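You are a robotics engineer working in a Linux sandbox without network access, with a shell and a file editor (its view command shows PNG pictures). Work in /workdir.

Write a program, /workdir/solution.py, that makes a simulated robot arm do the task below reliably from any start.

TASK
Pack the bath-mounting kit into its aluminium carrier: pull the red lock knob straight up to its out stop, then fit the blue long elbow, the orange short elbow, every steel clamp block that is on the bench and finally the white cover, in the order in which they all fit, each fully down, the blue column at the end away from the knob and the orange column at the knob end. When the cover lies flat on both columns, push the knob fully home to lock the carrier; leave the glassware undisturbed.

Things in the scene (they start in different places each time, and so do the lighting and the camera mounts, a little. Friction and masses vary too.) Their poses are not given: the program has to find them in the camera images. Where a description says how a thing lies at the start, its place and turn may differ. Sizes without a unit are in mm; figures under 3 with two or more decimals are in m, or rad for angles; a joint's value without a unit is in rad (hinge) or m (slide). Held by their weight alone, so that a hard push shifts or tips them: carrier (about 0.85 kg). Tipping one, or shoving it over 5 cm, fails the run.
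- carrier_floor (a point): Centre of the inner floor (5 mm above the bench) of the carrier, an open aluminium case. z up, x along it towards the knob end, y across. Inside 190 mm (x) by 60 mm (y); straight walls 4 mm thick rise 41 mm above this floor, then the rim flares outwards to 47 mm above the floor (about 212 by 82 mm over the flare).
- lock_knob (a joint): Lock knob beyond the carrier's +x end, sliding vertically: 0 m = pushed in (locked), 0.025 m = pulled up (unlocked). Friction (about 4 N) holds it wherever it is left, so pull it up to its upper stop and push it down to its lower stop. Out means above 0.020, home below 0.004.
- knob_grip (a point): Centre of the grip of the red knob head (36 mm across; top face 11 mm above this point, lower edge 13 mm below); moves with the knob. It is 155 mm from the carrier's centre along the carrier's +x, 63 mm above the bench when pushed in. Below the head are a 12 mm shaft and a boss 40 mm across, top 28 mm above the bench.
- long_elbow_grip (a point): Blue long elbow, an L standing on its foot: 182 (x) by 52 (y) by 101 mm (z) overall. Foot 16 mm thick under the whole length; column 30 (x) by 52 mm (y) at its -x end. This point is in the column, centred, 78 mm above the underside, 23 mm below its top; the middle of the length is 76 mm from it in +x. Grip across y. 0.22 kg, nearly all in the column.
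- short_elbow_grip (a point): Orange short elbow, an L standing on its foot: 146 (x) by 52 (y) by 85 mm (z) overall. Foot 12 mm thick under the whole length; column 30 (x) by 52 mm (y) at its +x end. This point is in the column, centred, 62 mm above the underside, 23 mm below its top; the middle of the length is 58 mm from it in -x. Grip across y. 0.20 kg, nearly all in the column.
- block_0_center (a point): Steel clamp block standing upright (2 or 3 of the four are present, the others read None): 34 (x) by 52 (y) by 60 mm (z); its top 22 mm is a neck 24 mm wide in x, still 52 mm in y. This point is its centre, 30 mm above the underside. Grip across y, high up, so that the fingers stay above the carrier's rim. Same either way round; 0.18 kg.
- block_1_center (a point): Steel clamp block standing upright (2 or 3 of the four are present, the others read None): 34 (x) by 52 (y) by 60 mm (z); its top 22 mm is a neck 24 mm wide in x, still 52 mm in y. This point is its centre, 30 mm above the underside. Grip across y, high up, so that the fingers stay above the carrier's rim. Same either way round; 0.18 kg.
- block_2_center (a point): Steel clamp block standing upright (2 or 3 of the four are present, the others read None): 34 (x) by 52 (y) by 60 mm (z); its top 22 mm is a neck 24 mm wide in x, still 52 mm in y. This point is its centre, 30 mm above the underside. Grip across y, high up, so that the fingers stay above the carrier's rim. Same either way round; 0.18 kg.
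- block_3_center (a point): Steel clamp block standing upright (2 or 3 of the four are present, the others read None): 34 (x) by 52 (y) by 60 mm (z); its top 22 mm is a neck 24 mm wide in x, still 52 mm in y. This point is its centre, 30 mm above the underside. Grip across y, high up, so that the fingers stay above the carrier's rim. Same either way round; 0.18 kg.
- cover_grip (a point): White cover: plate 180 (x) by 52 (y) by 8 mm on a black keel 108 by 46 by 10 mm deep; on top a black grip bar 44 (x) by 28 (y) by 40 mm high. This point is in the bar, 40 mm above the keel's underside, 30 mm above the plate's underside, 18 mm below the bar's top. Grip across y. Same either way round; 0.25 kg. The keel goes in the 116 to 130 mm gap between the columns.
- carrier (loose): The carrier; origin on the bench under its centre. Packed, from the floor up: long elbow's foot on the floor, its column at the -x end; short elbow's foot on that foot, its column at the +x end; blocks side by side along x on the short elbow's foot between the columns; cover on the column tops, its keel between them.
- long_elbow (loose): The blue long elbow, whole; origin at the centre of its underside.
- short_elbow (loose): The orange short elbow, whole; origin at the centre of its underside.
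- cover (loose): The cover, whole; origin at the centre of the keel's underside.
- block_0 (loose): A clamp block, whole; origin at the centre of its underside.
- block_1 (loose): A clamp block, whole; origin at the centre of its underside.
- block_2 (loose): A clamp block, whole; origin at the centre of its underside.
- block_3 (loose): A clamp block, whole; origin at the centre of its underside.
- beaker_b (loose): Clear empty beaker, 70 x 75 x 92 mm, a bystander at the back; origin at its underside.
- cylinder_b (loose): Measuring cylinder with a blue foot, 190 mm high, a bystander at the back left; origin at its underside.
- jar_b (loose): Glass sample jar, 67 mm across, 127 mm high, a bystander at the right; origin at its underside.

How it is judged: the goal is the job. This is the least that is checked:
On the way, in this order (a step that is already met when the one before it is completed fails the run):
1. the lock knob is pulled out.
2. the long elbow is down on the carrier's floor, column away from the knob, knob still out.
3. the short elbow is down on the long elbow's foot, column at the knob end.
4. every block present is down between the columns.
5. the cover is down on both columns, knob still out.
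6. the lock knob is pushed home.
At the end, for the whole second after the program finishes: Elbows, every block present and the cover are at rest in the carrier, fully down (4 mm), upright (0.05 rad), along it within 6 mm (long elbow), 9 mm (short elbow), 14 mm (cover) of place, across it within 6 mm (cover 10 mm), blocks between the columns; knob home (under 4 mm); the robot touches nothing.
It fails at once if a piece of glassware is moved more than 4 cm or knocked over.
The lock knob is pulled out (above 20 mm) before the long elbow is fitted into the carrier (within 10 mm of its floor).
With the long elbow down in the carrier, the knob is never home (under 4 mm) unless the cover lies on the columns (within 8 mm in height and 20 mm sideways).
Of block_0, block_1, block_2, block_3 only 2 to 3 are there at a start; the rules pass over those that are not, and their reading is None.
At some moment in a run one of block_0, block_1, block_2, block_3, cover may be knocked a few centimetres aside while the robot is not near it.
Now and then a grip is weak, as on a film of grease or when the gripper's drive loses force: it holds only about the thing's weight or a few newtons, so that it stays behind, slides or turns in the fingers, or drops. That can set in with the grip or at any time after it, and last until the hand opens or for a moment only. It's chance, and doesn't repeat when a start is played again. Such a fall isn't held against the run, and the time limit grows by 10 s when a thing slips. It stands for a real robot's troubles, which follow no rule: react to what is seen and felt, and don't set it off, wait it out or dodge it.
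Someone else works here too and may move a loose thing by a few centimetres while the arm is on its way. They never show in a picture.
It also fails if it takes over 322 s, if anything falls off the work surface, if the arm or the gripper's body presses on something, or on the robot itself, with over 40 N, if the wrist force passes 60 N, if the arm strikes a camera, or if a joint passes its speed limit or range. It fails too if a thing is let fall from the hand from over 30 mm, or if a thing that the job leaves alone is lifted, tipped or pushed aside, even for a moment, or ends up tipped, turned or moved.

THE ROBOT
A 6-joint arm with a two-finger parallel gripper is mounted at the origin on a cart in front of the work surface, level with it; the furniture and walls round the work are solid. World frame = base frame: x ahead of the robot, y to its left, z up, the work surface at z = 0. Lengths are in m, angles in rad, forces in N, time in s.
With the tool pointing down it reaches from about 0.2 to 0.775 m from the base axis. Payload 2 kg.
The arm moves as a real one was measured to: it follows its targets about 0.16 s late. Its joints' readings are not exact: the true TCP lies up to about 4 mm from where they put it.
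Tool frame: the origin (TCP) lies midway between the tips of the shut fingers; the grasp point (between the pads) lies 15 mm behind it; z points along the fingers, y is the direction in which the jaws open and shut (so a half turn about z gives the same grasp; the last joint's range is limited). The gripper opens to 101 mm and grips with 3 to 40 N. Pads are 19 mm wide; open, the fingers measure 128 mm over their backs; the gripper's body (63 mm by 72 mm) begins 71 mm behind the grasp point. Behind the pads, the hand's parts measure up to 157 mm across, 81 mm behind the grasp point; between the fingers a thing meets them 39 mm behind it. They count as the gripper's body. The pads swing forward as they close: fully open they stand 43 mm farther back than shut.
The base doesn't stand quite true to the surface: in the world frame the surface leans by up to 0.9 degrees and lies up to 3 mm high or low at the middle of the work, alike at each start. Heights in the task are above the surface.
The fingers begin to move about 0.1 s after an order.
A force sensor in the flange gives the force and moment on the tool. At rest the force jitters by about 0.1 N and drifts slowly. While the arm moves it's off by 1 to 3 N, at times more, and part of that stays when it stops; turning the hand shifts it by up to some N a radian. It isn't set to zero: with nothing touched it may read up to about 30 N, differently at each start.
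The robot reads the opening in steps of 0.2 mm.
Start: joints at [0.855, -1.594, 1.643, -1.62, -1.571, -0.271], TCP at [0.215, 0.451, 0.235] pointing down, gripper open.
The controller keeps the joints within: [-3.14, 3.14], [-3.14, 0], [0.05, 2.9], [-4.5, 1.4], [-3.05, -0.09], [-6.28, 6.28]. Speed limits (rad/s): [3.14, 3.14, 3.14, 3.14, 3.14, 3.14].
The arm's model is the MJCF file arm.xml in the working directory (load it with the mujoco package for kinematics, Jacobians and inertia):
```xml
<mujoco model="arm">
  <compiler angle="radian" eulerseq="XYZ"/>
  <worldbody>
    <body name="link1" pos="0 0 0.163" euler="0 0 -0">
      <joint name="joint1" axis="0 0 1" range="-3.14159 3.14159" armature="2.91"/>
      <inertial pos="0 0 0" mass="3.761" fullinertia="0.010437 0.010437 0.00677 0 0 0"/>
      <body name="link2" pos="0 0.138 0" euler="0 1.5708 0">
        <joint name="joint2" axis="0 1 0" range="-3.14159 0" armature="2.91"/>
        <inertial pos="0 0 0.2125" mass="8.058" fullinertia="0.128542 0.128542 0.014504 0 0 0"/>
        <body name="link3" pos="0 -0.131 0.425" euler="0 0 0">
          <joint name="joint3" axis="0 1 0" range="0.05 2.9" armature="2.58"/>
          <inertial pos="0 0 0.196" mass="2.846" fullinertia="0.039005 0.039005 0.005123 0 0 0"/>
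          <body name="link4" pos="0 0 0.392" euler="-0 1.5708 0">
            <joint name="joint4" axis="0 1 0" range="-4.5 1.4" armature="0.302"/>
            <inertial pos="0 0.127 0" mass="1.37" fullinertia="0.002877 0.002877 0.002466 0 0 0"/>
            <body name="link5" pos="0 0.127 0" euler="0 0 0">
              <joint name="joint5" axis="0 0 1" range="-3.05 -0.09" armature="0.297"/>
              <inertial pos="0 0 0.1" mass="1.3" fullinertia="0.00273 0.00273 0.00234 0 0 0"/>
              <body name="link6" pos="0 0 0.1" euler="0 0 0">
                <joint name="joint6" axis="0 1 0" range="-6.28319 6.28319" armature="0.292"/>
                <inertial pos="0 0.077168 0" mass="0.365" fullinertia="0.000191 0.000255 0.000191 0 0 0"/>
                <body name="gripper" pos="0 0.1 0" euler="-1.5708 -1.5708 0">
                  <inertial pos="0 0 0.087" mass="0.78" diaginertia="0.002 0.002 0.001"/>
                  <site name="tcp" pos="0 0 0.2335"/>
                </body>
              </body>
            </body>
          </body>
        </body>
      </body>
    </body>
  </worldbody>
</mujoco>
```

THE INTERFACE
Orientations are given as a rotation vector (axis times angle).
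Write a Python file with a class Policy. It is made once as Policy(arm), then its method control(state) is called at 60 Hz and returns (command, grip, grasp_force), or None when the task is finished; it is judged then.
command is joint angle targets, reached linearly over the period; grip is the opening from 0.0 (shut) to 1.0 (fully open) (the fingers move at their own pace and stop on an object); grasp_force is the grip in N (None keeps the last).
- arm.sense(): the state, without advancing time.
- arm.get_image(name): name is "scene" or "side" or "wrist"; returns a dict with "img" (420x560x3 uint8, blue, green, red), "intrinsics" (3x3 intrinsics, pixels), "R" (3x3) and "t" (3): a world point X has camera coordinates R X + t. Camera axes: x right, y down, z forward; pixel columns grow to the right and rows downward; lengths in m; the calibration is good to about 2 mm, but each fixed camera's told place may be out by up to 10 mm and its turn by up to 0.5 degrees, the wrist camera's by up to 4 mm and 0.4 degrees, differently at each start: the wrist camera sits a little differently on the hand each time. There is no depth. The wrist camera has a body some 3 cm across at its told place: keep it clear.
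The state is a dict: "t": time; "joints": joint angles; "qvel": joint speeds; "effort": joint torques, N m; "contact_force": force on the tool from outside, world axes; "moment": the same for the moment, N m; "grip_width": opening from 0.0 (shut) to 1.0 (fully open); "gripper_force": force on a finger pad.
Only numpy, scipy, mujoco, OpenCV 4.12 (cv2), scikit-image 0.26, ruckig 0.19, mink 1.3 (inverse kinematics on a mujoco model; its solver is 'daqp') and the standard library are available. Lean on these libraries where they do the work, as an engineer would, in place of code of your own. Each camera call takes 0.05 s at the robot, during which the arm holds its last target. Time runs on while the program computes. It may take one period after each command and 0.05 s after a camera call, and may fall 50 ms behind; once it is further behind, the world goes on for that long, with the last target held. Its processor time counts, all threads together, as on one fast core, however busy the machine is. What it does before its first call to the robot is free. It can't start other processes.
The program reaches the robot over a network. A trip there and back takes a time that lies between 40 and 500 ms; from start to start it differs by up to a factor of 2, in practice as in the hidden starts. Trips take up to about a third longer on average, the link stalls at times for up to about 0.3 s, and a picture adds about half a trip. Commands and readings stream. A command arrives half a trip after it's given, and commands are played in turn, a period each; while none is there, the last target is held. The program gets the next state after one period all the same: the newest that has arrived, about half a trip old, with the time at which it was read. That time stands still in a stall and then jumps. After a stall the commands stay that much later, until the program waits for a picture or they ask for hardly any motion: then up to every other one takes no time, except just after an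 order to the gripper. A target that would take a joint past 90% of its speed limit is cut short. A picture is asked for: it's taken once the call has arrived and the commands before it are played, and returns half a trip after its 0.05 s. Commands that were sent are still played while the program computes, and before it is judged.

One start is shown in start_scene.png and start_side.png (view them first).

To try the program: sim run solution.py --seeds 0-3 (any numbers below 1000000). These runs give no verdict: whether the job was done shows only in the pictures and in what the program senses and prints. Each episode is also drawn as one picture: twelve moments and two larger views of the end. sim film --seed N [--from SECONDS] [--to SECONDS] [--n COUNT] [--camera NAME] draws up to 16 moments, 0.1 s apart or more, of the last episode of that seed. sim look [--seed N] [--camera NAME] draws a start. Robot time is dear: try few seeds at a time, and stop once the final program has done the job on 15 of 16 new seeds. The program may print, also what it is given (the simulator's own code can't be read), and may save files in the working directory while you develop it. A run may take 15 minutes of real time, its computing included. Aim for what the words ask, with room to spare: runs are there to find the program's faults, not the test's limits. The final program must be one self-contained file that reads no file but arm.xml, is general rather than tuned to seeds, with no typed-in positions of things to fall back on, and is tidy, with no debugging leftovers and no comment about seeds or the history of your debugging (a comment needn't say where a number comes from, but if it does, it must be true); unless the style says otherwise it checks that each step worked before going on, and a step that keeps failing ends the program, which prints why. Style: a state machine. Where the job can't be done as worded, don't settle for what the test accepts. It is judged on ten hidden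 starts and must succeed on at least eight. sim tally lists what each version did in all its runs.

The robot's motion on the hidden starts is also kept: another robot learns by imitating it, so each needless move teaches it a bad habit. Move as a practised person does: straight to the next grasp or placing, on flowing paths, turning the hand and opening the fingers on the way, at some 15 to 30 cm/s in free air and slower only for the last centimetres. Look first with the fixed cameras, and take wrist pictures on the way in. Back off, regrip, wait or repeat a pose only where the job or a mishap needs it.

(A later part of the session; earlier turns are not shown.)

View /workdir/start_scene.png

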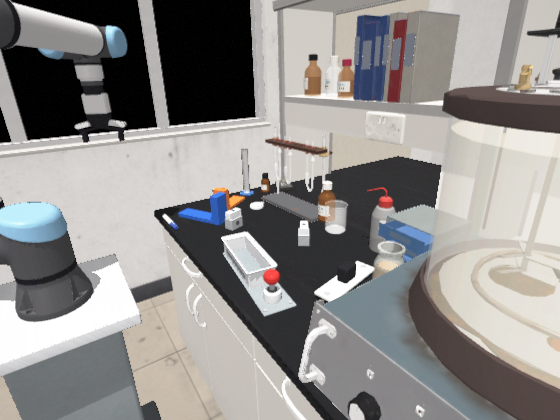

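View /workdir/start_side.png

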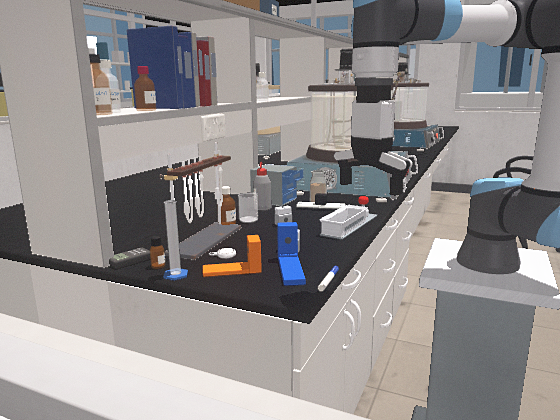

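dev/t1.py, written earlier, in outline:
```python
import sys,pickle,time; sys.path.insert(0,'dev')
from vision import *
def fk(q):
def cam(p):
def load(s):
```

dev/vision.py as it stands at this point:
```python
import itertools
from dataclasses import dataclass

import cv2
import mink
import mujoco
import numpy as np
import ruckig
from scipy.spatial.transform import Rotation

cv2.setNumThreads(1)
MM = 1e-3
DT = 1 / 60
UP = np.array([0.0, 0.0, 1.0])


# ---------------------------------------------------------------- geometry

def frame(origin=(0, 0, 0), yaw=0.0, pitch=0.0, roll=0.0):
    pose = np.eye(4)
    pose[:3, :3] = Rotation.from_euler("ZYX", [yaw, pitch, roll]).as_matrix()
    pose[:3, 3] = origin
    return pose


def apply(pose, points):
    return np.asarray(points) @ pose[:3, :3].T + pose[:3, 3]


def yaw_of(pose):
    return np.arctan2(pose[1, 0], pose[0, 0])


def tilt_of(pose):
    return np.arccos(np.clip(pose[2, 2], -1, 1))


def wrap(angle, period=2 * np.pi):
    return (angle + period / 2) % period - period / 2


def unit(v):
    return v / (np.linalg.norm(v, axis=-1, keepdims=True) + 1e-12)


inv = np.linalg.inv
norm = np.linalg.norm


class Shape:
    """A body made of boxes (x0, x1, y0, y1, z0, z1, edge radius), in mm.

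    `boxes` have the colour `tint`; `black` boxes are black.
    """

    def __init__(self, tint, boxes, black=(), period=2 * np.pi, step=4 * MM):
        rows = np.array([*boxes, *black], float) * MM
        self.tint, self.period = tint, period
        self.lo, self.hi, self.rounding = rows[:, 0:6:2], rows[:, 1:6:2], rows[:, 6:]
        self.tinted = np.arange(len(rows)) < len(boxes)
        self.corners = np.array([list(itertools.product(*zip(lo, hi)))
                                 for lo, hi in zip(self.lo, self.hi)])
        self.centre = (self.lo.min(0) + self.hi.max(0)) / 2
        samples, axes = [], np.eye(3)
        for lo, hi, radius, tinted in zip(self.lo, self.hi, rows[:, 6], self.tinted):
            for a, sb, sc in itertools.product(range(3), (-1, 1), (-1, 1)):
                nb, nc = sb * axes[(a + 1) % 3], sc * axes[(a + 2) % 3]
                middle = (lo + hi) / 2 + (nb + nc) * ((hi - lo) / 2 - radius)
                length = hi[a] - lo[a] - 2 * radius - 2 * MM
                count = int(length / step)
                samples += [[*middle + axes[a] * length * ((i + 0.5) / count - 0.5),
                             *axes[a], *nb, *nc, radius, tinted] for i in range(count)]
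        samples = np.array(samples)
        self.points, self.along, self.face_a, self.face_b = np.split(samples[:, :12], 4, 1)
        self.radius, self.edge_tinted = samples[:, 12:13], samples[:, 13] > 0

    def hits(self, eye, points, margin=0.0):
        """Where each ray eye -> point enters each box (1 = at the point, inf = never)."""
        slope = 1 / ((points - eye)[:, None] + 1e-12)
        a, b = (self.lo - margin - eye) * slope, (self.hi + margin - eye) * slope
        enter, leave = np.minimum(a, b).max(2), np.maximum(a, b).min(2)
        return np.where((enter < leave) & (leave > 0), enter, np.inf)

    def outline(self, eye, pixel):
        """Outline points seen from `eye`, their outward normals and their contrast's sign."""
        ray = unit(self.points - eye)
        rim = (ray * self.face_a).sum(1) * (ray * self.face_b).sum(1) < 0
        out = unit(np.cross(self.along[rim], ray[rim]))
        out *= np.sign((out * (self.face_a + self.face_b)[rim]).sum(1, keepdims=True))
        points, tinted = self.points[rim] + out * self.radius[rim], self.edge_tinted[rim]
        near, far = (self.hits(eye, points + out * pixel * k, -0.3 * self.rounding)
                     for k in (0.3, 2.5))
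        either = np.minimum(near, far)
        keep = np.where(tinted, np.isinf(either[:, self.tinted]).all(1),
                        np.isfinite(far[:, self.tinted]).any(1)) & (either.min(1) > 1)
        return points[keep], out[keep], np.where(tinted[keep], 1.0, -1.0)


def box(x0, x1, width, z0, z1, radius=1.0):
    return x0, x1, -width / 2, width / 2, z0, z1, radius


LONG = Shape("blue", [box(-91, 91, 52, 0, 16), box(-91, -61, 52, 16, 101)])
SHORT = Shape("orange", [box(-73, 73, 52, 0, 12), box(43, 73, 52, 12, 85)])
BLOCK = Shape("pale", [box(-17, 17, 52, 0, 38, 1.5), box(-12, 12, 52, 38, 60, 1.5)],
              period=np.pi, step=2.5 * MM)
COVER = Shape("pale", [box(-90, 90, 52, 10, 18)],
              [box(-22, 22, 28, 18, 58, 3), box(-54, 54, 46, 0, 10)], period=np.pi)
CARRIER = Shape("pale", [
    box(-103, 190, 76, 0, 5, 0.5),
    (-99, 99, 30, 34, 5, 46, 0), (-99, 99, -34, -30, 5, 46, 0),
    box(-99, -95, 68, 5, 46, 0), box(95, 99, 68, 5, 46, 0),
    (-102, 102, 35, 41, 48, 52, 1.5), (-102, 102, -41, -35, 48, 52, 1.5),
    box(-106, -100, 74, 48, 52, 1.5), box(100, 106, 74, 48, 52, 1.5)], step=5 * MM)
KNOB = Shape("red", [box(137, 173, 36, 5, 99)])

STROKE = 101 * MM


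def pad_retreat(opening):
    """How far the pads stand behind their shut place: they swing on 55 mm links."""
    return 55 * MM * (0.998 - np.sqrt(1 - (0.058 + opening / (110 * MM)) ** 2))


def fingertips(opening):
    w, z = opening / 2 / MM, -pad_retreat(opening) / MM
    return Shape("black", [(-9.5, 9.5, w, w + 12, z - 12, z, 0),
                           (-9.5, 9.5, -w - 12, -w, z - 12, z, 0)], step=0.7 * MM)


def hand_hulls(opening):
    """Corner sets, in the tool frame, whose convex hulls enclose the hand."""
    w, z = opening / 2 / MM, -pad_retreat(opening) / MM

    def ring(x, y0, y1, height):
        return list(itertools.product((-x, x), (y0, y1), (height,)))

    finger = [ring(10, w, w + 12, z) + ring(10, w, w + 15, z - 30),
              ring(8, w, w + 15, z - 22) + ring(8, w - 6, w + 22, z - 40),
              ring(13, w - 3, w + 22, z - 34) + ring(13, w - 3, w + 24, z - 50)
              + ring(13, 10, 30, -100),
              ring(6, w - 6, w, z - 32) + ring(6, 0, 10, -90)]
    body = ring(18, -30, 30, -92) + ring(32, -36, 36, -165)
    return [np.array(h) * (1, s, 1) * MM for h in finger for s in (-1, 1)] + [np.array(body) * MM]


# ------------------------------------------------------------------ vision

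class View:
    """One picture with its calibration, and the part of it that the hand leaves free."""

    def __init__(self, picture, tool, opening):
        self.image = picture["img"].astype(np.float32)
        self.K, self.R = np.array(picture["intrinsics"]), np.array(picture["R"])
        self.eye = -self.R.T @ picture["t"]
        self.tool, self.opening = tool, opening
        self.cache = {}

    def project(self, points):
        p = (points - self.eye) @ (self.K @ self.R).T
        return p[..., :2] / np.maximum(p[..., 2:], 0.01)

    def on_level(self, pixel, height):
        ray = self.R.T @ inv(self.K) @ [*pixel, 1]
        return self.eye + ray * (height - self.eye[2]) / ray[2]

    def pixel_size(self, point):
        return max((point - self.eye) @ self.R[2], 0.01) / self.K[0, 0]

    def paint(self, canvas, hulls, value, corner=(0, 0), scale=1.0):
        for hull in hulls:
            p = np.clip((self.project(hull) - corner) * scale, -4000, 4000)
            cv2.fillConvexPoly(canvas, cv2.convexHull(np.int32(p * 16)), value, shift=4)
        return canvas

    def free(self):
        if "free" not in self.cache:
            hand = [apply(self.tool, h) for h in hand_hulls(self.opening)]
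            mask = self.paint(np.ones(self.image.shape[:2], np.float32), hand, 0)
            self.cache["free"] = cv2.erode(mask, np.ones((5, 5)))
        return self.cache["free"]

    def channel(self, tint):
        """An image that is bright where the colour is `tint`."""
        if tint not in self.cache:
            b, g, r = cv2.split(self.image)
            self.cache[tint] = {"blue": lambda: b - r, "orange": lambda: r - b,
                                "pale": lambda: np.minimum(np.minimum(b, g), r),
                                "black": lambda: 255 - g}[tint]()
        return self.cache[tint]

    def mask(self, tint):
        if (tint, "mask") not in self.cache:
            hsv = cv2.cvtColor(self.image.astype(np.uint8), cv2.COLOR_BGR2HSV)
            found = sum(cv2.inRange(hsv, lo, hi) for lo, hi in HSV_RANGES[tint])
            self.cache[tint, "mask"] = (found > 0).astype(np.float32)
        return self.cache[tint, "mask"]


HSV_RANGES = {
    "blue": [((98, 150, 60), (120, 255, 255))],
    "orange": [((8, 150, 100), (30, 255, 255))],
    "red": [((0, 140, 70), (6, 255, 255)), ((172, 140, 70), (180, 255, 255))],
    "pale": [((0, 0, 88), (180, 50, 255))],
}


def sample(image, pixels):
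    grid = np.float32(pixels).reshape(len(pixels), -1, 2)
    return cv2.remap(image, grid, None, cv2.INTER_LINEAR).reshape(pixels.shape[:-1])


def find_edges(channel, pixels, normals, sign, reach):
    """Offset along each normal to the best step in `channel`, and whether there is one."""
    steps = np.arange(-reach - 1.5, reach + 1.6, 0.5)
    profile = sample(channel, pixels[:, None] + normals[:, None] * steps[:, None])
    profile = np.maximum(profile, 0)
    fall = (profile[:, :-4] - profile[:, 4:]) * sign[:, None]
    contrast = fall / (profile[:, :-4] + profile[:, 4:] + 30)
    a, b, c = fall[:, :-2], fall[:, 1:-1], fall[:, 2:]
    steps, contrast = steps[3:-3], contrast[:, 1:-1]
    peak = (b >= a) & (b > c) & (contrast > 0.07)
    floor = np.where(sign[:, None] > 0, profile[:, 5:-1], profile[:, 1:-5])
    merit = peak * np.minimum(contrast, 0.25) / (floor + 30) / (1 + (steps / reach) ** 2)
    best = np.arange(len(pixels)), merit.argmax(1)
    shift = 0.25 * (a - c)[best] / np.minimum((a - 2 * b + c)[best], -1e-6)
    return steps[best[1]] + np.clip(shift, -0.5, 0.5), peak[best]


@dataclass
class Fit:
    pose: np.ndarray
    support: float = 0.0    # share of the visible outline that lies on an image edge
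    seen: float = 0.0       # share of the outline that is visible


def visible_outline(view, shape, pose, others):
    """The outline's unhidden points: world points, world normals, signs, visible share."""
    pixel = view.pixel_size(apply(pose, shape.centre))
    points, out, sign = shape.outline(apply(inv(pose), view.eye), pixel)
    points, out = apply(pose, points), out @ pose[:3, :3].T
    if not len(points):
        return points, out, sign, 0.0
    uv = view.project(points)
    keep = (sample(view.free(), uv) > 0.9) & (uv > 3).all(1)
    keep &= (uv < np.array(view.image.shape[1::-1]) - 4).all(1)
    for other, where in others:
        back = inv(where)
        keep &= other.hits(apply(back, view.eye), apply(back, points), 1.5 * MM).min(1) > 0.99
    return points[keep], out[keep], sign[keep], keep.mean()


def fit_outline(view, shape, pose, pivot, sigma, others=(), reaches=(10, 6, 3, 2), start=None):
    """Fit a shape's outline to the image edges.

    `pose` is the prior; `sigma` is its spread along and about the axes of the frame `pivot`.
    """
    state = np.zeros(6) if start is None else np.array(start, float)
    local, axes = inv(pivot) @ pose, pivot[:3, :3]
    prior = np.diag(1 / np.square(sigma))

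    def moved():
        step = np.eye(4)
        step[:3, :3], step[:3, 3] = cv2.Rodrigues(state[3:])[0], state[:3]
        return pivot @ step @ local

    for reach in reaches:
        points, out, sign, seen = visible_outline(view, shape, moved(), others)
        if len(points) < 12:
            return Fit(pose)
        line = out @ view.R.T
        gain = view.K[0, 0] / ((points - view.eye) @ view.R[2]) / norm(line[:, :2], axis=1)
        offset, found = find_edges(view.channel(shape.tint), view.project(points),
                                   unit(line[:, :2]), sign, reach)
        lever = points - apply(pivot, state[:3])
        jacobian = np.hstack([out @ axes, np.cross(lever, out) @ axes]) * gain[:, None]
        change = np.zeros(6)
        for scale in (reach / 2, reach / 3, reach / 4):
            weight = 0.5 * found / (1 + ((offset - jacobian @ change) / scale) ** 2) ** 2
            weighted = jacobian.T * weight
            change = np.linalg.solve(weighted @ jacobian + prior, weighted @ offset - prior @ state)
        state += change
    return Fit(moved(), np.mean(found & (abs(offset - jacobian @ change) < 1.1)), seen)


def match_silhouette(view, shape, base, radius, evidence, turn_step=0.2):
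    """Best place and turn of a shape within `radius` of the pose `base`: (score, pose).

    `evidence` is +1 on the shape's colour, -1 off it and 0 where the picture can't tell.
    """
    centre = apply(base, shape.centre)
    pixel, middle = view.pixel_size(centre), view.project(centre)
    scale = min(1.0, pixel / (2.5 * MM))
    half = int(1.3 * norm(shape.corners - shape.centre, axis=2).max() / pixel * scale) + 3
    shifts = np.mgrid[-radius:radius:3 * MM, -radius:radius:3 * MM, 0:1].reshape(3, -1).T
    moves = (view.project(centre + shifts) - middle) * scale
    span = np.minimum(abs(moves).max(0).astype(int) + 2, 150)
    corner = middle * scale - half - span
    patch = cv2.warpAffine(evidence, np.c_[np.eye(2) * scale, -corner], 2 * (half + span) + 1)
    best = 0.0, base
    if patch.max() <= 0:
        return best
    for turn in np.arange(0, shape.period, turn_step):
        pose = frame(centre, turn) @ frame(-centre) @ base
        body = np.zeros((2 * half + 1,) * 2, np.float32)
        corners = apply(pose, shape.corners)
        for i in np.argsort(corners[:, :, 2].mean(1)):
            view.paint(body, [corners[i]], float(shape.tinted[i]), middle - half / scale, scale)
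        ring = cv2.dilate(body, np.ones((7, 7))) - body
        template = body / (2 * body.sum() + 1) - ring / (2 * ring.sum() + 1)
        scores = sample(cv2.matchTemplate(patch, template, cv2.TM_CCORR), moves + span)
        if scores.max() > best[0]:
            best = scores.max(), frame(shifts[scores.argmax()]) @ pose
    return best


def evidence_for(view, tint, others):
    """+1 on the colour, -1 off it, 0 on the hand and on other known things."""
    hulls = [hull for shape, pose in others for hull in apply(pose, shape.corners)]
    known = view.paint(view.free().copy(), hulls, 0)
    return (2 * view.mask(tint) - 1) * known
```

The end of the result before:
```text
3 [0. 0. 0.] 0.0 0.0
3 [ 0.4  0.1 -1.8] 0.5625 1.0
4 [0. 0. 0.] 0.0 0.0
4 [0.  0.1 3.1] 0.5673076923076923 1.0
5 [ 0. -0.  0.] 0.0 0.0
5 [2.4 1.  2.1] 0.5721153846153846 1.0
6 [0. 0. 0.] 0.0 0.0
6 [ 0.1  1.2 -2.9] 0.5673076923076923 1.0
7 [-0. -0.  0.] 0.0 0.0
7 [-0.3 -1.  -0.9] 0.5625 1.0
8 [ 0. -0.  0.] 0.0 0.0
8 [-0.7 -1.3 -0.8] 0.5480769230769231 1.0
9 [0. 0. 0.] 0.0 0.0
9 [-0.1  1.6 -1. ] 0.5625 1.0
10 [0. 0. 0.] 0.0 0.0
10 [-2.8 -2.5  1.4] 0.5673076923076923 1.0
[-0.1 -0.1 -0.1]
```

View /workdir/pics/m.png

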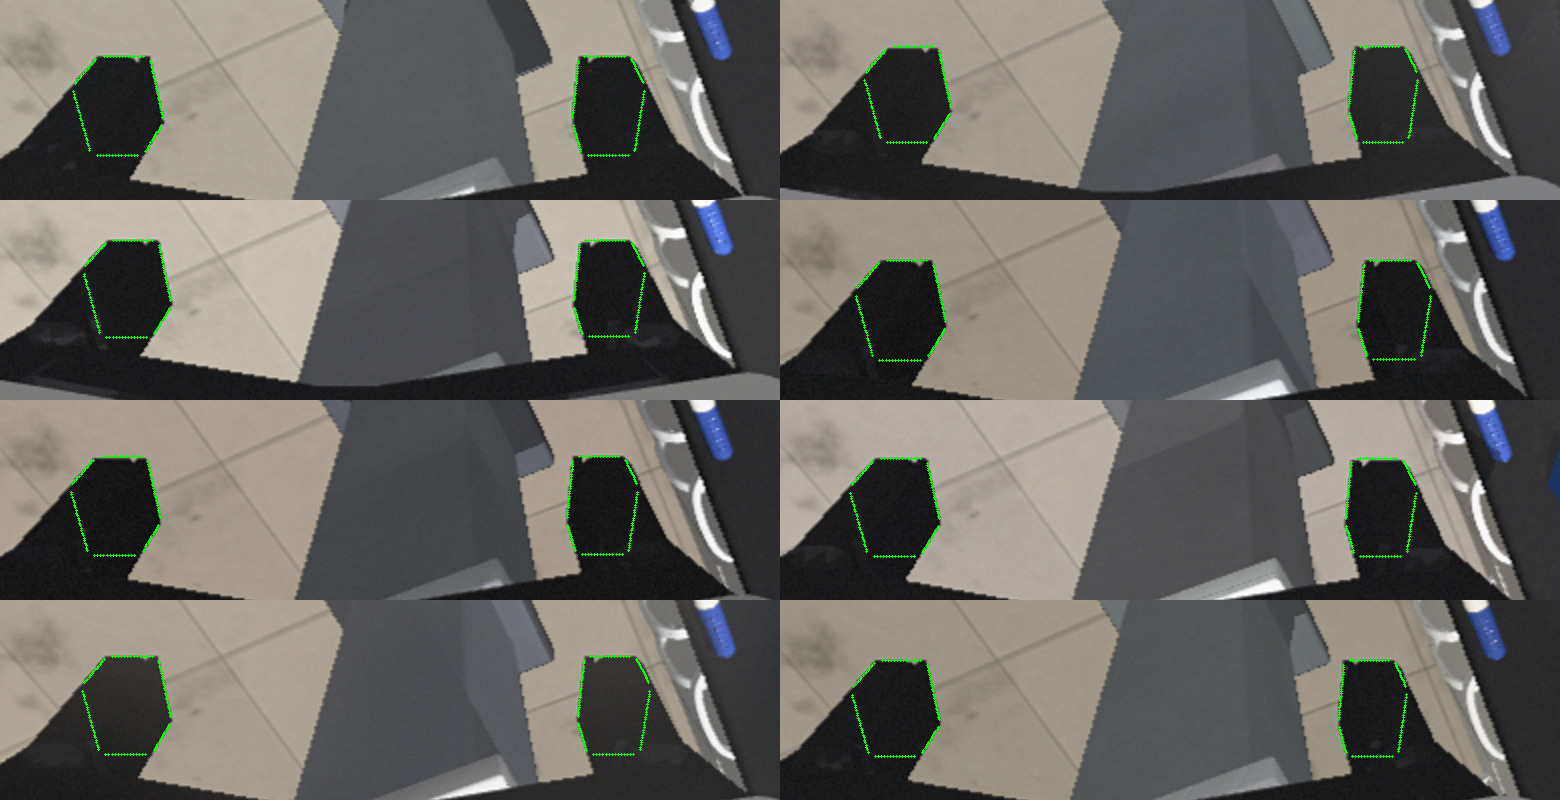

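```bash
cd /workdir; cat > dev/t3.py <<'E'
from t1 import *
def calib(s):
    V,M,im=load(s);v=V[2];v.cache['free']=np.ones((420,560),'f4')
    f=fit_outline(v,fingertips(v.opening),v.tool,v.tool@M,[.003]*3+[.003]*3,reaches=(14,8,4,2,2))
    M2=inv(f.pose)@v.tool@M
    for v in V[2:]:
        C=v.tool@M2;v.R=C[:3,:3].T;v.eye=C[:3,3];v.cache={}
    return V
def red(v):
    n,l,st,c=cv2.connectedComponentsWithStats(v.mask('red').astype('u1'))
    return [(c[i],st[i]) for i in range(1,n) if st[i,4]>30 and st[i,1]>0 and .35<v.on_level(c[i],.063)[0]<.6 and abs(v.on_level(c[i],.063)[1])<.35]
if __name__=='__main__':
  S={s:calib(s) for s in range(3,11)};P={}
  for s,V in S.items():
    k=V[5].on_level(red(V[5])[0][0],.062);v=V[4];best=None
    for y in np.arange(-2.1,-1,.05):
        T=frame((k[0],k[1],0),y)@frame((-.155,0,0));f=fit_outline(v,CARRIER,T,T@frame((.155,0,0)),[.003,.003,.004,.005,.005,.1])
        if best is None or f.support>best.support: best=f
    P[s]=best.pose
  g=np.zeros(8);N=len(S)
  for it in range(8):
    J=[];r=[];tag=[]
    for j,(s,V) in enumerate(S.items()):
        for vi in (3,4,5,6,8):
            v=V[vi];T=P[s];p,o,sg,_=visible_outline(v,CARRIER,T,[(KNOB,T)])
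            if len(p)<10: continue
            l=apply(inv(T),p)/MM;ol=o@T[:3,:3];pl=l[:,2]<6;rim=l[:,2]>47;end=(abs(l[:,0])>102.2);end=np.where(pl,(l[:,0]<-102.2)|(l[:,0]>189.2),end)
            G=np.c_[pl*end*(l[:,0]<0)*ol[:,0],pl*end*(l[:,0]>0)*ol[:,0],pl*~end*np.sign(l[:,1])*ol[:,1],rim*end*np.sign(l[:,0])*ol[:,0],rim*~end*np.sign(l[:,1])*ol[:,1],rim*ol[:,2],0*rim,0*rim]
            p=p+o*(G@g)[:,None];line=o@v.R.T;gain=v.K[0,0]/((p-v.eye)@v.R[2])/norm(line[:,:2],axis=1)
            off,fd=find_edges(v.channel('pale'),v.project(p),unit(line[:,:2]),sg,6 if it<3 else 3)
            A=np.zeros((len(p),8+6*N));A[:,:8]=G;A[:,8+6*j:14+6*j]=np.c_[o,np.cross(p-T[:3,3],o)];A*=gain[:,None]
            w=fd/(1+(off/(3 if it<3 else 1.2))**2);J.append(A*w[:,None]);r.append(off*w);tag.append(np.median(abs(off[fd])) if fd.any() else 0)
    J=np.vstack(J+[np.diag([100]*8+[50]*6*N)]);r=np.concatenate(r+[np.zeros(8+6*N)]);x=np.linalg.lstsq(J,r)[0];g+=x[:8]
    for j,s in enumerate(S):
        P[s][:3,3]+=x[8+6*j:11+6*j];P[s][:3,:3]=cv2.Rodrigues(x[11+6*j:14+6*j])[0]@P[s][:3,:3]
    print(g/MM,np.median(tag))
  for s,V in S.items():
    T=P[s];k=apply(T,[.155,0,.062]);print(s,T[:3,3]/MM,np.degrees([yaw_of(T),T[0,2],T[1,2]]),[((V[i].on_level(red(V[i])[0][0],k[2])-k)/MM)[:2] for i in (0,1,5,8) if red(V[i])])
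  pickle.dump(P,open('data/car.pkl','wb'))
E
python dev/t3.py
```

```text
[-0.5 -2.1  0.5 -0.1 -0.4 -2.4 -0.  -0. ] 1.0812056247888497
[-0.1  0.8  0.5 -0.3 -0.8 -1.3 -0.  -0. ] 0.49978095844326587
[ 0.4  4.9  0.4 -0.7 -1.1 -0.3 -0.  -0. ] 0.41850792248004554
[ 0.7  5.7  0.4 -0.9 -1.2  0.1 -0.  -0. ] 0.3803665484571243
[ 0.9  6.1  0.4 -1.  -1.2  0.2 -0.  -0. ] 0.3034291271709899
[ 1.   6.4  0.4 -1.1 -1.3  0.3 -0.  -0. ] 0.30717121956017135
[ 1.1  6.5  0.4 -1.2 -1.3  0.3 -0.  -0. ] 0.3054491906712973
[ 1.1  6.7  0.4 -1.2 -1.3  0.3 -0.  -0. ] 0.3028540057381134
3 [550.  -28.3   5.7] [-88.2  -1.2   0.4] [array([-7.6, -5. ]), array([ 11.7, -34.3]), array([-0.,  0.])]
4 [421.8   2.5   4.6] [-98.3   0.5   0.7] [array([-8.2,  2.6]), array([-11.7,  48.9]), array([-1.7,  0.6])]
5 [432.1 -26.5   4.5] [-94.4  -0.8   0.8] [array([-2.1, -4.3]), array([-3.7, 16.4]), array([0.2, 0.2])]
6 [420.1 -94.5   5.4] [-92.4   1.2   0.5] [array([1.9, 9.7]), array([-4.9, -2.3]), array([-2.1, -0.8])]
7 [471.5 -55.7   5.7] [-95.4  -0.8   0.7] [array([-7.1, -4.3]), array([ 1.4, 16.3]), array([0.1, 0.1])]
8 [423.7 -14.5   4.1] [-84.2  -1.8   0.6] [array([ 5.4, -4.3]), array([  2.8, -33.9]), array([1.2, 0.6])]
9 [455.3  18.3   2.4] [-84.3  -0.8   0.7] [array([ 0.4, 12.6]), array([-15.1,  77.5]), array([-0.2, -0.6]), array([ 0.4, -1.5])]
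10 [492.   57.2   3.9] [-96.9  -0.8   0.8] [array([ 8.2, 13.7]), array([-10.3,  46.5]), array([-1.3,  0.3]), array([0.6, 0. ])]
```

```bash
cd /workdir; cat > dev/t4.py <<'E'
from t3 import *
res=pickle.load(open('data/res.pkl','rb'));SH=dict(L=LONG,S=SHORT,V=COVER,B=BLOCK);D=[]
for s in range(3,11):
    V=calib(s)
    for n,i,T,sc,*_ in sorted(res[s],key=lambda r:(r[0],round(r[2][1,3],1))):
        if n=='C' or sc<.7 or i==7: continue
        t=time.time();f=fit_outline(V[i],SH[n],T,frame(apply(T,SH[n].centre)),[.02,.02,.02,.015,.015,.3]);T=f.pose
        if f.support>.85 and f.seen>.8: D.append((n,*T[:3,3]));print(s,n,i,T[:3,3]/MM,np.degrees([yaw_of(T),T[0,2],T[1,2]]),'%.2f %.2f %.3f'%(f.support,f.seen,time.time()-t))
A=np.array([[d[1]-.5,d[2]]+[d[0]==k for k in 'LSVB'] for d in D]);b=np.array([d[3] for d in D]);x=np.linalg.lstsq(A,b)[0];print(x/MM,np.std(A@x-b)/MM)
E
python dev/t4.py
```

```text
3 B 3 [ 711.  -112.1    0.7] [-178.2   -0.     0. ] 1.00 1.00 0.005
3 B 5 [ 708.5 -104.7    0. ] [ 1.9 -0.   0.4] 1.00 0.91 0.004
3 B 3 [682.1 103.3  -1.4] [25.6  0.2  0.1] 0.91 1.00 0.003
3 S 3 [482.7 350.3  -1.7] [-107.5   -0.3    0.5] 1.00 1.00 0.003
3 V 3 [473.6 172.3  -2. ] [47.9  0.5  0.3] 0.98 1.00 0.003
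4 B 6 [609.9 -67.7   1.2] [151.6  -0.1  -0. ] 1.00 1.00 0.004
4 L 4 [551.2  96.    0. ] [98.3 -0.3  0.1] 1.00 0.92 0.007
4 L 6 [549.1  97.3  -0.5] [98.5 -0.3  0.6] 1.00 1.00 0.004
4 V 3 [425.5 229.8  -1.4] [81.3 -0.2  0.2] 0.98 1.00 0.005
5 B 4 [577.   49.2  -3.4] [-123.     0.5    0.4] 1.00 1.00 0.004
5 B 6 [574.2  52.2   0.1] [-122.7   -0.     0.5] 0.97 1.00 0.004
5 L 3 [538.7 333.9  -1. ] [-92.9  -0.6   0.7] 0.99 1.00 0.004
5 S 6 [551.1 150.1  -0.9] [169.9  -0.1   0.7] 0.99 1.00 0.004
6 B 6 [644.4 -44.9  -4.2] [179.1  -0.1   0. ] 0.99 1.00 0.006
6 B 4 [659.1  97.1  -0.5] [-21.3  -0.4   0.8] 1.00 1.00 0.002
6 L 3 [470.2 320.4  -1.1] [-77.9  -0.5   0.6] 1.00 1.00 0.004
6 V 4 [550.   97.2   0. ] [-128.3    0.5   -0. ] 1.00 1.00 0.003
7 B 5 [ 700.  -148.4    2.8] [70.3  0.1  0.3] 0.99 1.00 0.004
7 B 4 [641.4  32.7   1.4] [-36.8  -0.4   0.6] 1.00 1.00 0.004
7 B 6 [638.1  35.   -0.1] [-36.1   0.1   0.3] 0.89 1.00 0.005
7 B 8 [640.8  37.6  -0. ] [142.6  -0.2   0.3] 0.93 1.00 0.005
7 S 3 [570.7 306.1  -1.6] [20.8  0.1  0.6] 0.99 1.00 0.004
7 V 3 [458.4 217.4   0.2] [119.   -0.5   0.4] 0.97 0.98 0.004
8 B 6 [ 541.9 -221.6    1.4] [-128.2   -0.1    0.2] 0.97 1.00 0.004
8 B 3 [694.5 -90.9   1.4] [ 0.9 -0.  -0. ] 0.98 1.00 0.004
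8 B 5 [689.7 -83.1   3.9] [-179.1   -0.7    0.6] 0.99 1.00 0.004
8 B 6 [544.4   7.1   0. ] [70.3 -0.2  0. ] 0.94 1.00 0.003
8 B 8 [545.9   9.    0.2] [71.9 -0.1  0.3] 0.94 1.00 0.003
8 L 3 [438.5 225.3  -3.6] [62.3 -0.7  0.3] 1.00 1.00 0.004
8 V 4 [571.9 120.4   0.2] [178.8  -0.7   0.3] 0.97 1.00 0.003
9 B 8 [619.1   3.8   0.5] [-76.   -0.2   0.6] 0.98 1.00 0.004
9 S 3 [551.6 312.6   1. ] [108.9  -0.3  -0.1] 1.00 1.00 0.004
10 B 5 [670.7 -85.4   0.4] [71.4  0.4  0.9] 0.99 1.00 0.004
10 B 4 [640.2  75.5  -0.1] [63.4  0.   0.4] 0.99 1.00 0.004
10 B 6 [638.9  77.9   0.9] [-116.5   -0.5    0.2] 1.00 0.94 0.004
10 L 3 [544.8 318.5  -0.9] [-97.9  -0.4   0.8] 1.00 1.00 0.003
10 V 3 [447.5 299.6  -0.6] [-91.6   0.   -0.1] 0.98 1.00 0.003
[ 6.9 -4.9 -0.2  0.3  0.4 -0.8] 1.3235142805189364
```

```bash
cd /workdir; python - <<'E'
s=open('dev/t3.py').read()
s=s.replace("    J=np.vstack(J+","""    for j,s in enumerate(S):
        A=np.zeros((3,8+6*N));A[0,10+6*j]=2e4;A[1,11+6*j]=2e3;A[2,12+6*j]=2e3;T=P[s];J.append(A);r.append(np.array([-T[2,3]*2e4,(T[1,2]-.007)*2e3,(-.006-T[0,2])*2e3]))
    J=np.vstack(J+""")
open('dev/t3.py','w').write(s)
s=open('dev/vision.py').read().replace("box(-103, 190, 76,","box(-103, 190, 76,")
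E
python dev/t3.py
```

```text
[ 0.2 -0.6  0.2  0.1 -0.4  1.1 -0.  -0. ] 1.0812056247888497
[ 1.   1.   0.2 -0.1 -0.7  2.4 -0.  -0. ] 0.7789161666838821
[ 1.8  3.5  0.2 -0.4 -0.9  3.2 -0.  -0. ] 0.6442353313300648
[ 2.1  3.6  0.3 -0.7 -1.   3.7 -0.  -0. ] 0.6629451115752195
[ 2.3  3.7  0.3 -0.8 -1.1  3.9 -0.  -0. ] 0.6094387755102041
[ 2.4  3.7  0.3 -0.8 -1.1  4.1 -0.  -0. ] 0.6288043539818999
[ 2.5  3.8  0.4 -0.8 -1.2  4.2 -0.  -0. ] 0.600900825054723
[ 2.5  3.8  0.4 -0.9 -1.2  4.2 -0.  -0. ] 0.5756942754387389
3 [549.4 -28.    0. ] [-88.3  -0.3   0.4] [array([-1.2,  3.3]), array([ 20.1, -57.2]), array([ 1.3, -2.7])]
4 [422.    2.6   0. ] [-98.7  -0.3   0.4] [array([-2.6, 11.3]), array([-4.6, 28.7]), array([-2., -1.])]
5 [431.7 -26.2   0. ] [-94.4  -0.3   0.4] [array([2.4, 4.1]), array([ 1.8, -4.2]), array([-1.2, -1.7])]
6 [420.2 -94.9   0. ] [-92.9  -0.3   0.4] [array([ 9.4, 17.6]), array([  4.1, -24.4]), array([-0.6, -4.1])]
7 [470.9 -55.6   0. ] [-95.4  -0.3   0.4] [array([-0.8,  5.6]), array([ 9.4, -8.9]), array([-0.6, -2.8])]
8 [422.8 -13.9   0. ] [-84.   -0.4   0.4] [array([9., 3.]), array([  7.2, -53.9]), array([-0.8, -1.5])]
9 [455.   18.5  -0. ] [-84.3  -0.3   0.4] [array([ 3.8, 18.5]), array([-11.2,  65.7]), array([-0.5, -1.2]), array([ 0.6, -1.4])]
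10 [491.5  57.2   0. ] [-97.   -0.3   0.4] [array([13.4, 22.5]), array([-4.3, 29.6]), array([-1.3,  0.2]), array([1.3, 1. ])]
```

```bash
cd /workdir; cat > dev/t5.py <<'E'
from t3 import *
P=pickle.load(open('data/car.pkl','rb'));O=[]
for s,i in ((3,4),(3,5),(3,6),(3,8),(10,4),(10,6)):
    v=calib(s)[i];o=cv2.resize(v.image.astype('u1'),None,fx=2,fy=2,interpolation=cv2.INTER_CUBIC)
    for u in v.project(visible_outline(v,CARRIER,P[s],())[0]): cv2.circle(o,np.int32(np.round((u+.5)*2-.5)),1,(0,0,255),-1)
    c=np.int32(v.project(apply(P[s],[.04,0,.02]))*2);x=np.clip(c[0]-330,0,460);y=np.clip(c[1]-330,0,180);O.append(o[y:y+660,x:x+660])
cv2.imwrite('pics/m.png',np.vstack([np.hstack(O[:3]),np.hstack(O[3:])]))
E
python dev/t5.py
```

View /workdir/pics/m.png

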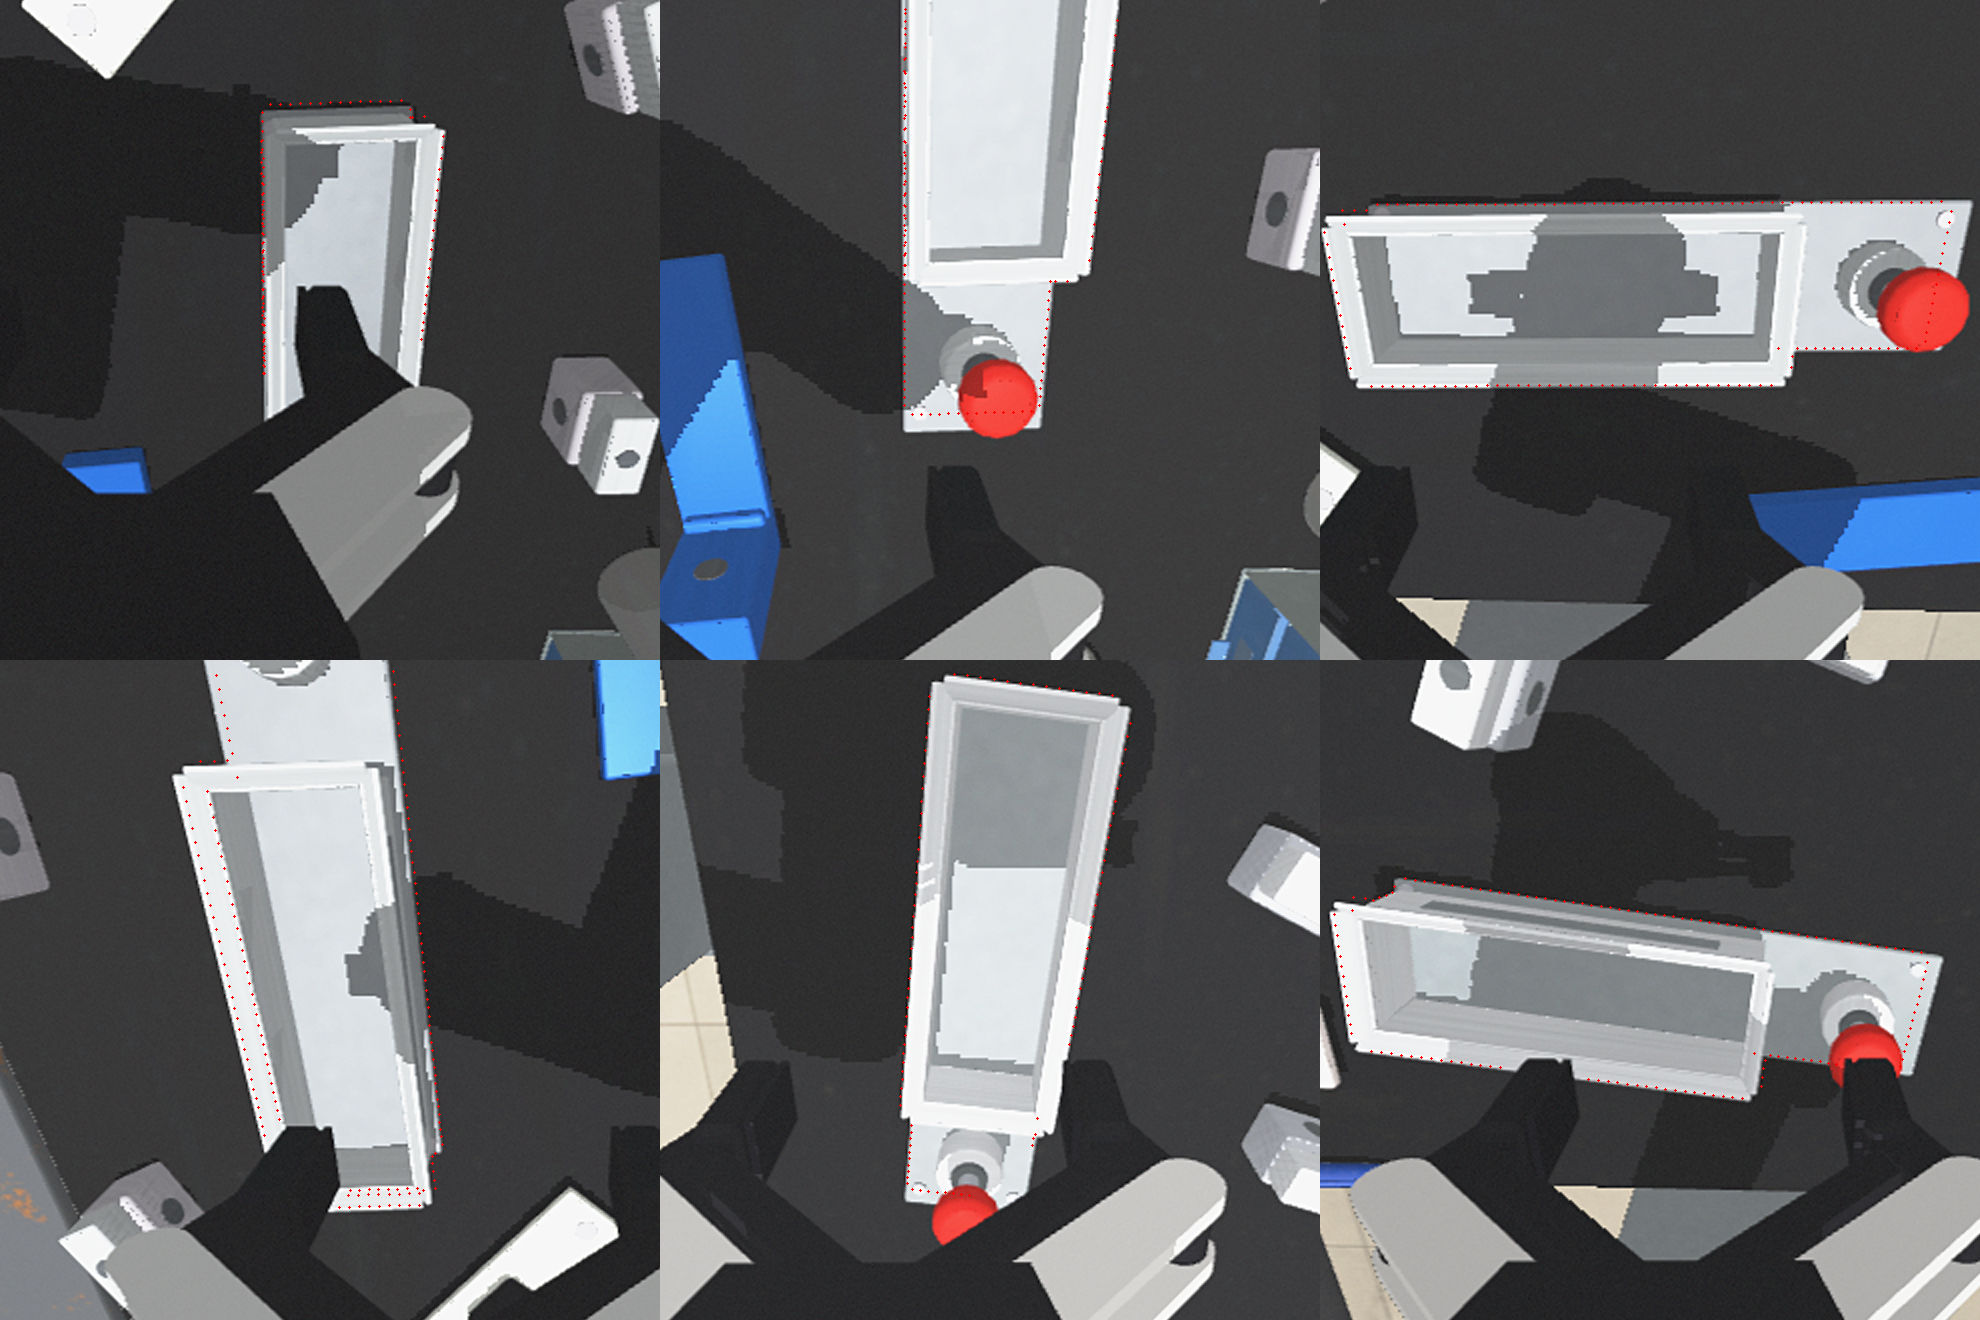

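```bash
cd /workdir; python - <<'E'
s=open('dev/vision.py').read()
a=s.index("CARRIER = Shape");b=s.index("KNOB = ")
s=s[:a]+'''CARRIER = Shape("pale", [
    box(-103, 200, 76, 0, 5, 0.5),
    (-99, 99, 30, 34, 5, 50, 0), (-99, 99, -34, -30, 5, 50, 0),
    box(-99, -95, 68, 5, 50, 0), box(95, 99, 68, 5, 50, 0),
    (-102, 102, 32, 41, 48, 52, 1.5), (-102, 102, -41, -32, 48, 52, 1.5),
    box(-106, -97, 74, 48, 52, 1.5), box(97, 106, 74, 48, 52, 1.5)], step=5 * MM)
'''+s[b:]
open('dev/vision.py','w').write(s)
E
cat > dev/t6.py <<'E'
from t3 import *
P0=pickle.load(open('data/car.pkl','rb'));W=[];P=[]
for s in P0:
    V=calib(s)
    for i in (4,5,6,8): W.append((s,i,V[i]));P.append(P0[s].copy())
g=np.zeros(8);N=len(W)
for it in range(12):
    J=[];r=[];tag=[]
    for j,(s,i,v) in enumerate(W):
        T=P[j];p,o,sg,_=visible_outline(v,CARRIER,T,[(KNOB,T)])
        l=apply(inv(T),p)/MM;ol=o@T[:3,:3];pl=l[:,2]<6;rim=l[:,2]>47.9;end=abs(ol[:,0])>abs(ol[:,1])
        G=np.c_[pl*end*(l[:,0]<0)*ol[:,0],pl*end*(l[:,0]>0)*ol[:,0],pl*~end*np.sign(l[:,1])*ol[:,1],rim*end*np.sign(l[:,0])*ol[:,0],rim*~end*np.sign(l[:,1])*ol[:,1],rim*ol[:,2],0*rim,0*rim]
        p=p+o*(G@g)[:,None];line=o@v.R.T;gain=v.K[0,0]/((p-v.eye)@v.R[2])/norm(line[:,:2],axis=1)
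        off,fd=find_edges(v.channel('pale'),v.project(p),unit(line[:,:2]),sg,8 if it<4 else 3)
        A=np.zeros((len(p),8+6*N));A[:,:8]=G;A[:,8+6*j:14+6*j]=np.c_[o,np.cross(p-T[:3,3],o)];A*=gain[:,None]
        w=fd/(1+(off/(4 if it<4 else 1.2))**2);J.append(A*w[:,None]);r.append(off*w);tag.append(np.median(abs(off[fd])) if fd.any() else 0)
        A=np.zeros((3,8+6*N));A[0,10+6*j]=2e3;A[1,11+6*j]=3e2;A[2,12+6*j]=3e2;J.append(A);r.append(np.array([-T[2,3]*2e3,(T[1,2]-.007)*3e2,(-.006-T[0,2])*3e2]))
    J=np.vstack(J+[np.diag([100]*8+[50]*6*N)]);r=np.concatenate(r+[np.zeros(8+6*N)]);x=np.linalg.lstsq(J,r)[0];g+=x[:8]
    for j in range(N):
        P[j][:3,3]+=x[8+6*j:11+6*j];P[j][:3,:3]=cv2.Rodrigues(x[11+6*j:14+6*j])[0]@P[j][:3,:3]
    if it%3==2:print(g/MM,np.median(tag))
for (s,i,v),T in zip(W,P):
    k=apply(T,[.155,0,.062]);print(s,i,T[:3,3]/MM,np.degrees([yaw_of(T),T[0,2],T[1,2]]),[((v.on_level(r[0],k[2])-k)/MM)[:2] for r in red(v)])
E
python dev/t6.py
```

```text
[ 0.6 -0.   0.9 -0.1 -0.6  1.  -0.  -0. ] 0.14864824776201518
[ 0.5  0.   0.9 -0.1 -0.7  1.1 -0.  -0. ] 0.14202132494310646
[ 0.5  0.   0.9 -0.2 -0.7  1.2 -0.  -0. ] 0.14078361740267073
[ 0.5  0.   0.9 -0.2 -0.7  1.3 -0.  -0. ] 0.13749847671743132
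3 4 [550.3 -30.4   0.4] [-88.   -0.5   0.3] []
3 5 [549.1 -28.4   0.4] [-88.1  -0.3   0.5] [array([ 0.9, -2.1])]
3 6 [548.8 -27.5   0.5] [-88.1  -0.5   0.4] [array([-0.2, -3.5])]
3 8 [551.6 -26.6   0.5] [-88.   -0.3   0.4] []
4 4 [421.7   1.3  -0.2] [-98.3  -0.4   0.4] []
4 5 [420.5   3.3  -0.1] [-98.4  -0.4   0.3] [array([-1.4, -1.5])]
4 6 [419.3   3.8  -0.2] [-98.6  -0.3   0.4] []
4 8 [422.1   4.7   0. ] [-98.3  -0.3   0.4] []
5 4 [431.5 -28.   -0.2] [-94.4  -0.4   0.4] []
5 5 [431.5 -25.7   0.1] [-94.4  -0.3   0.4] [array([-1. , -2.1])]
5 6 [429.6 -25.5   0.1] [-94.7  -0.3   0.5] [array([ 2.1, -5.8])]
5 8 [431.3 -24.9  -0.2] [-94.3  -0.4   0.4] []
6 4 [420.6 -97.7   0.2] [-92.4  -0.2   0.4] []
6 5 [418.9 -95.6   0.1] [-92.3  -0.4   0.5] [array([-0.9, -3.2])]
6 6 [417.7 -94.5   0.3] [-92.4  -0.4   0.5] [array([-0.9, -4.1])]
6 8 [420.8 -93.4  -0.1] [-92.3  -0.4   0.4] []
7 4 [472.  -57.9   0.1] [-95.4  -0.3   0.4] []
7 5 [470.5 -56.   -0. ] [-95.2  -0.4   0.5] [array([-0.7, -2.4])]
7 6 [469.1 -55.5   0.6] [-95.5  -0.4   0.5] [array([-1.2, -3.9])]
7 8 [471.5 -53.    0.1] [-95.2  -0.3   0.4] []
8 4 [423.2 -15.8   0.1] [-83.9  -0.4   0.4] []
8 5 [422.3 -13.6   0.1] [-83.9  -0.4   0.4] [array([-0.6, -1.9])]
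8 6 [420.4 -14.   -0.2] [-84.3  -0.3   0.4] [array([-0.8, -2.5])]
8 8 [421.9 -12.   -0. ] [-83.8  -0.4   0.4] []
9 4 [455.1  17.6   0. ] [-84.   -0.4   0.4] []
9 5 [453.7  19.7  -0.1] [-83.9  -0.4   0.4] [array([-0.4, -2.5])]
9 6 [453.8  18.6  -0.5] [-84.4  -0.3   0.4] [array([-2.6, -3.2])]
9 8 [454.4  19.7  -0.3] [-84.   -0.3   0.4] [array([ 0.2, -2.8])]
10 4 [491.5  56.6  -0.1] [-96.9  -0.4   0.4] [array([-3. ,  1.9])]
10 5 [490.3  58.8   0.1] [-96.9  -0.3   0.4] [array([-0.4, -1.4])]
10 6 [490.3  59.   -0.6] [-97.1  -0.4   0.3] [array([ 5.2, -0.1])]
10 8 [492.4  59.5  -0.1] [-96.8  -0.4   0.4] [array([-0.1, -1.3])]
```

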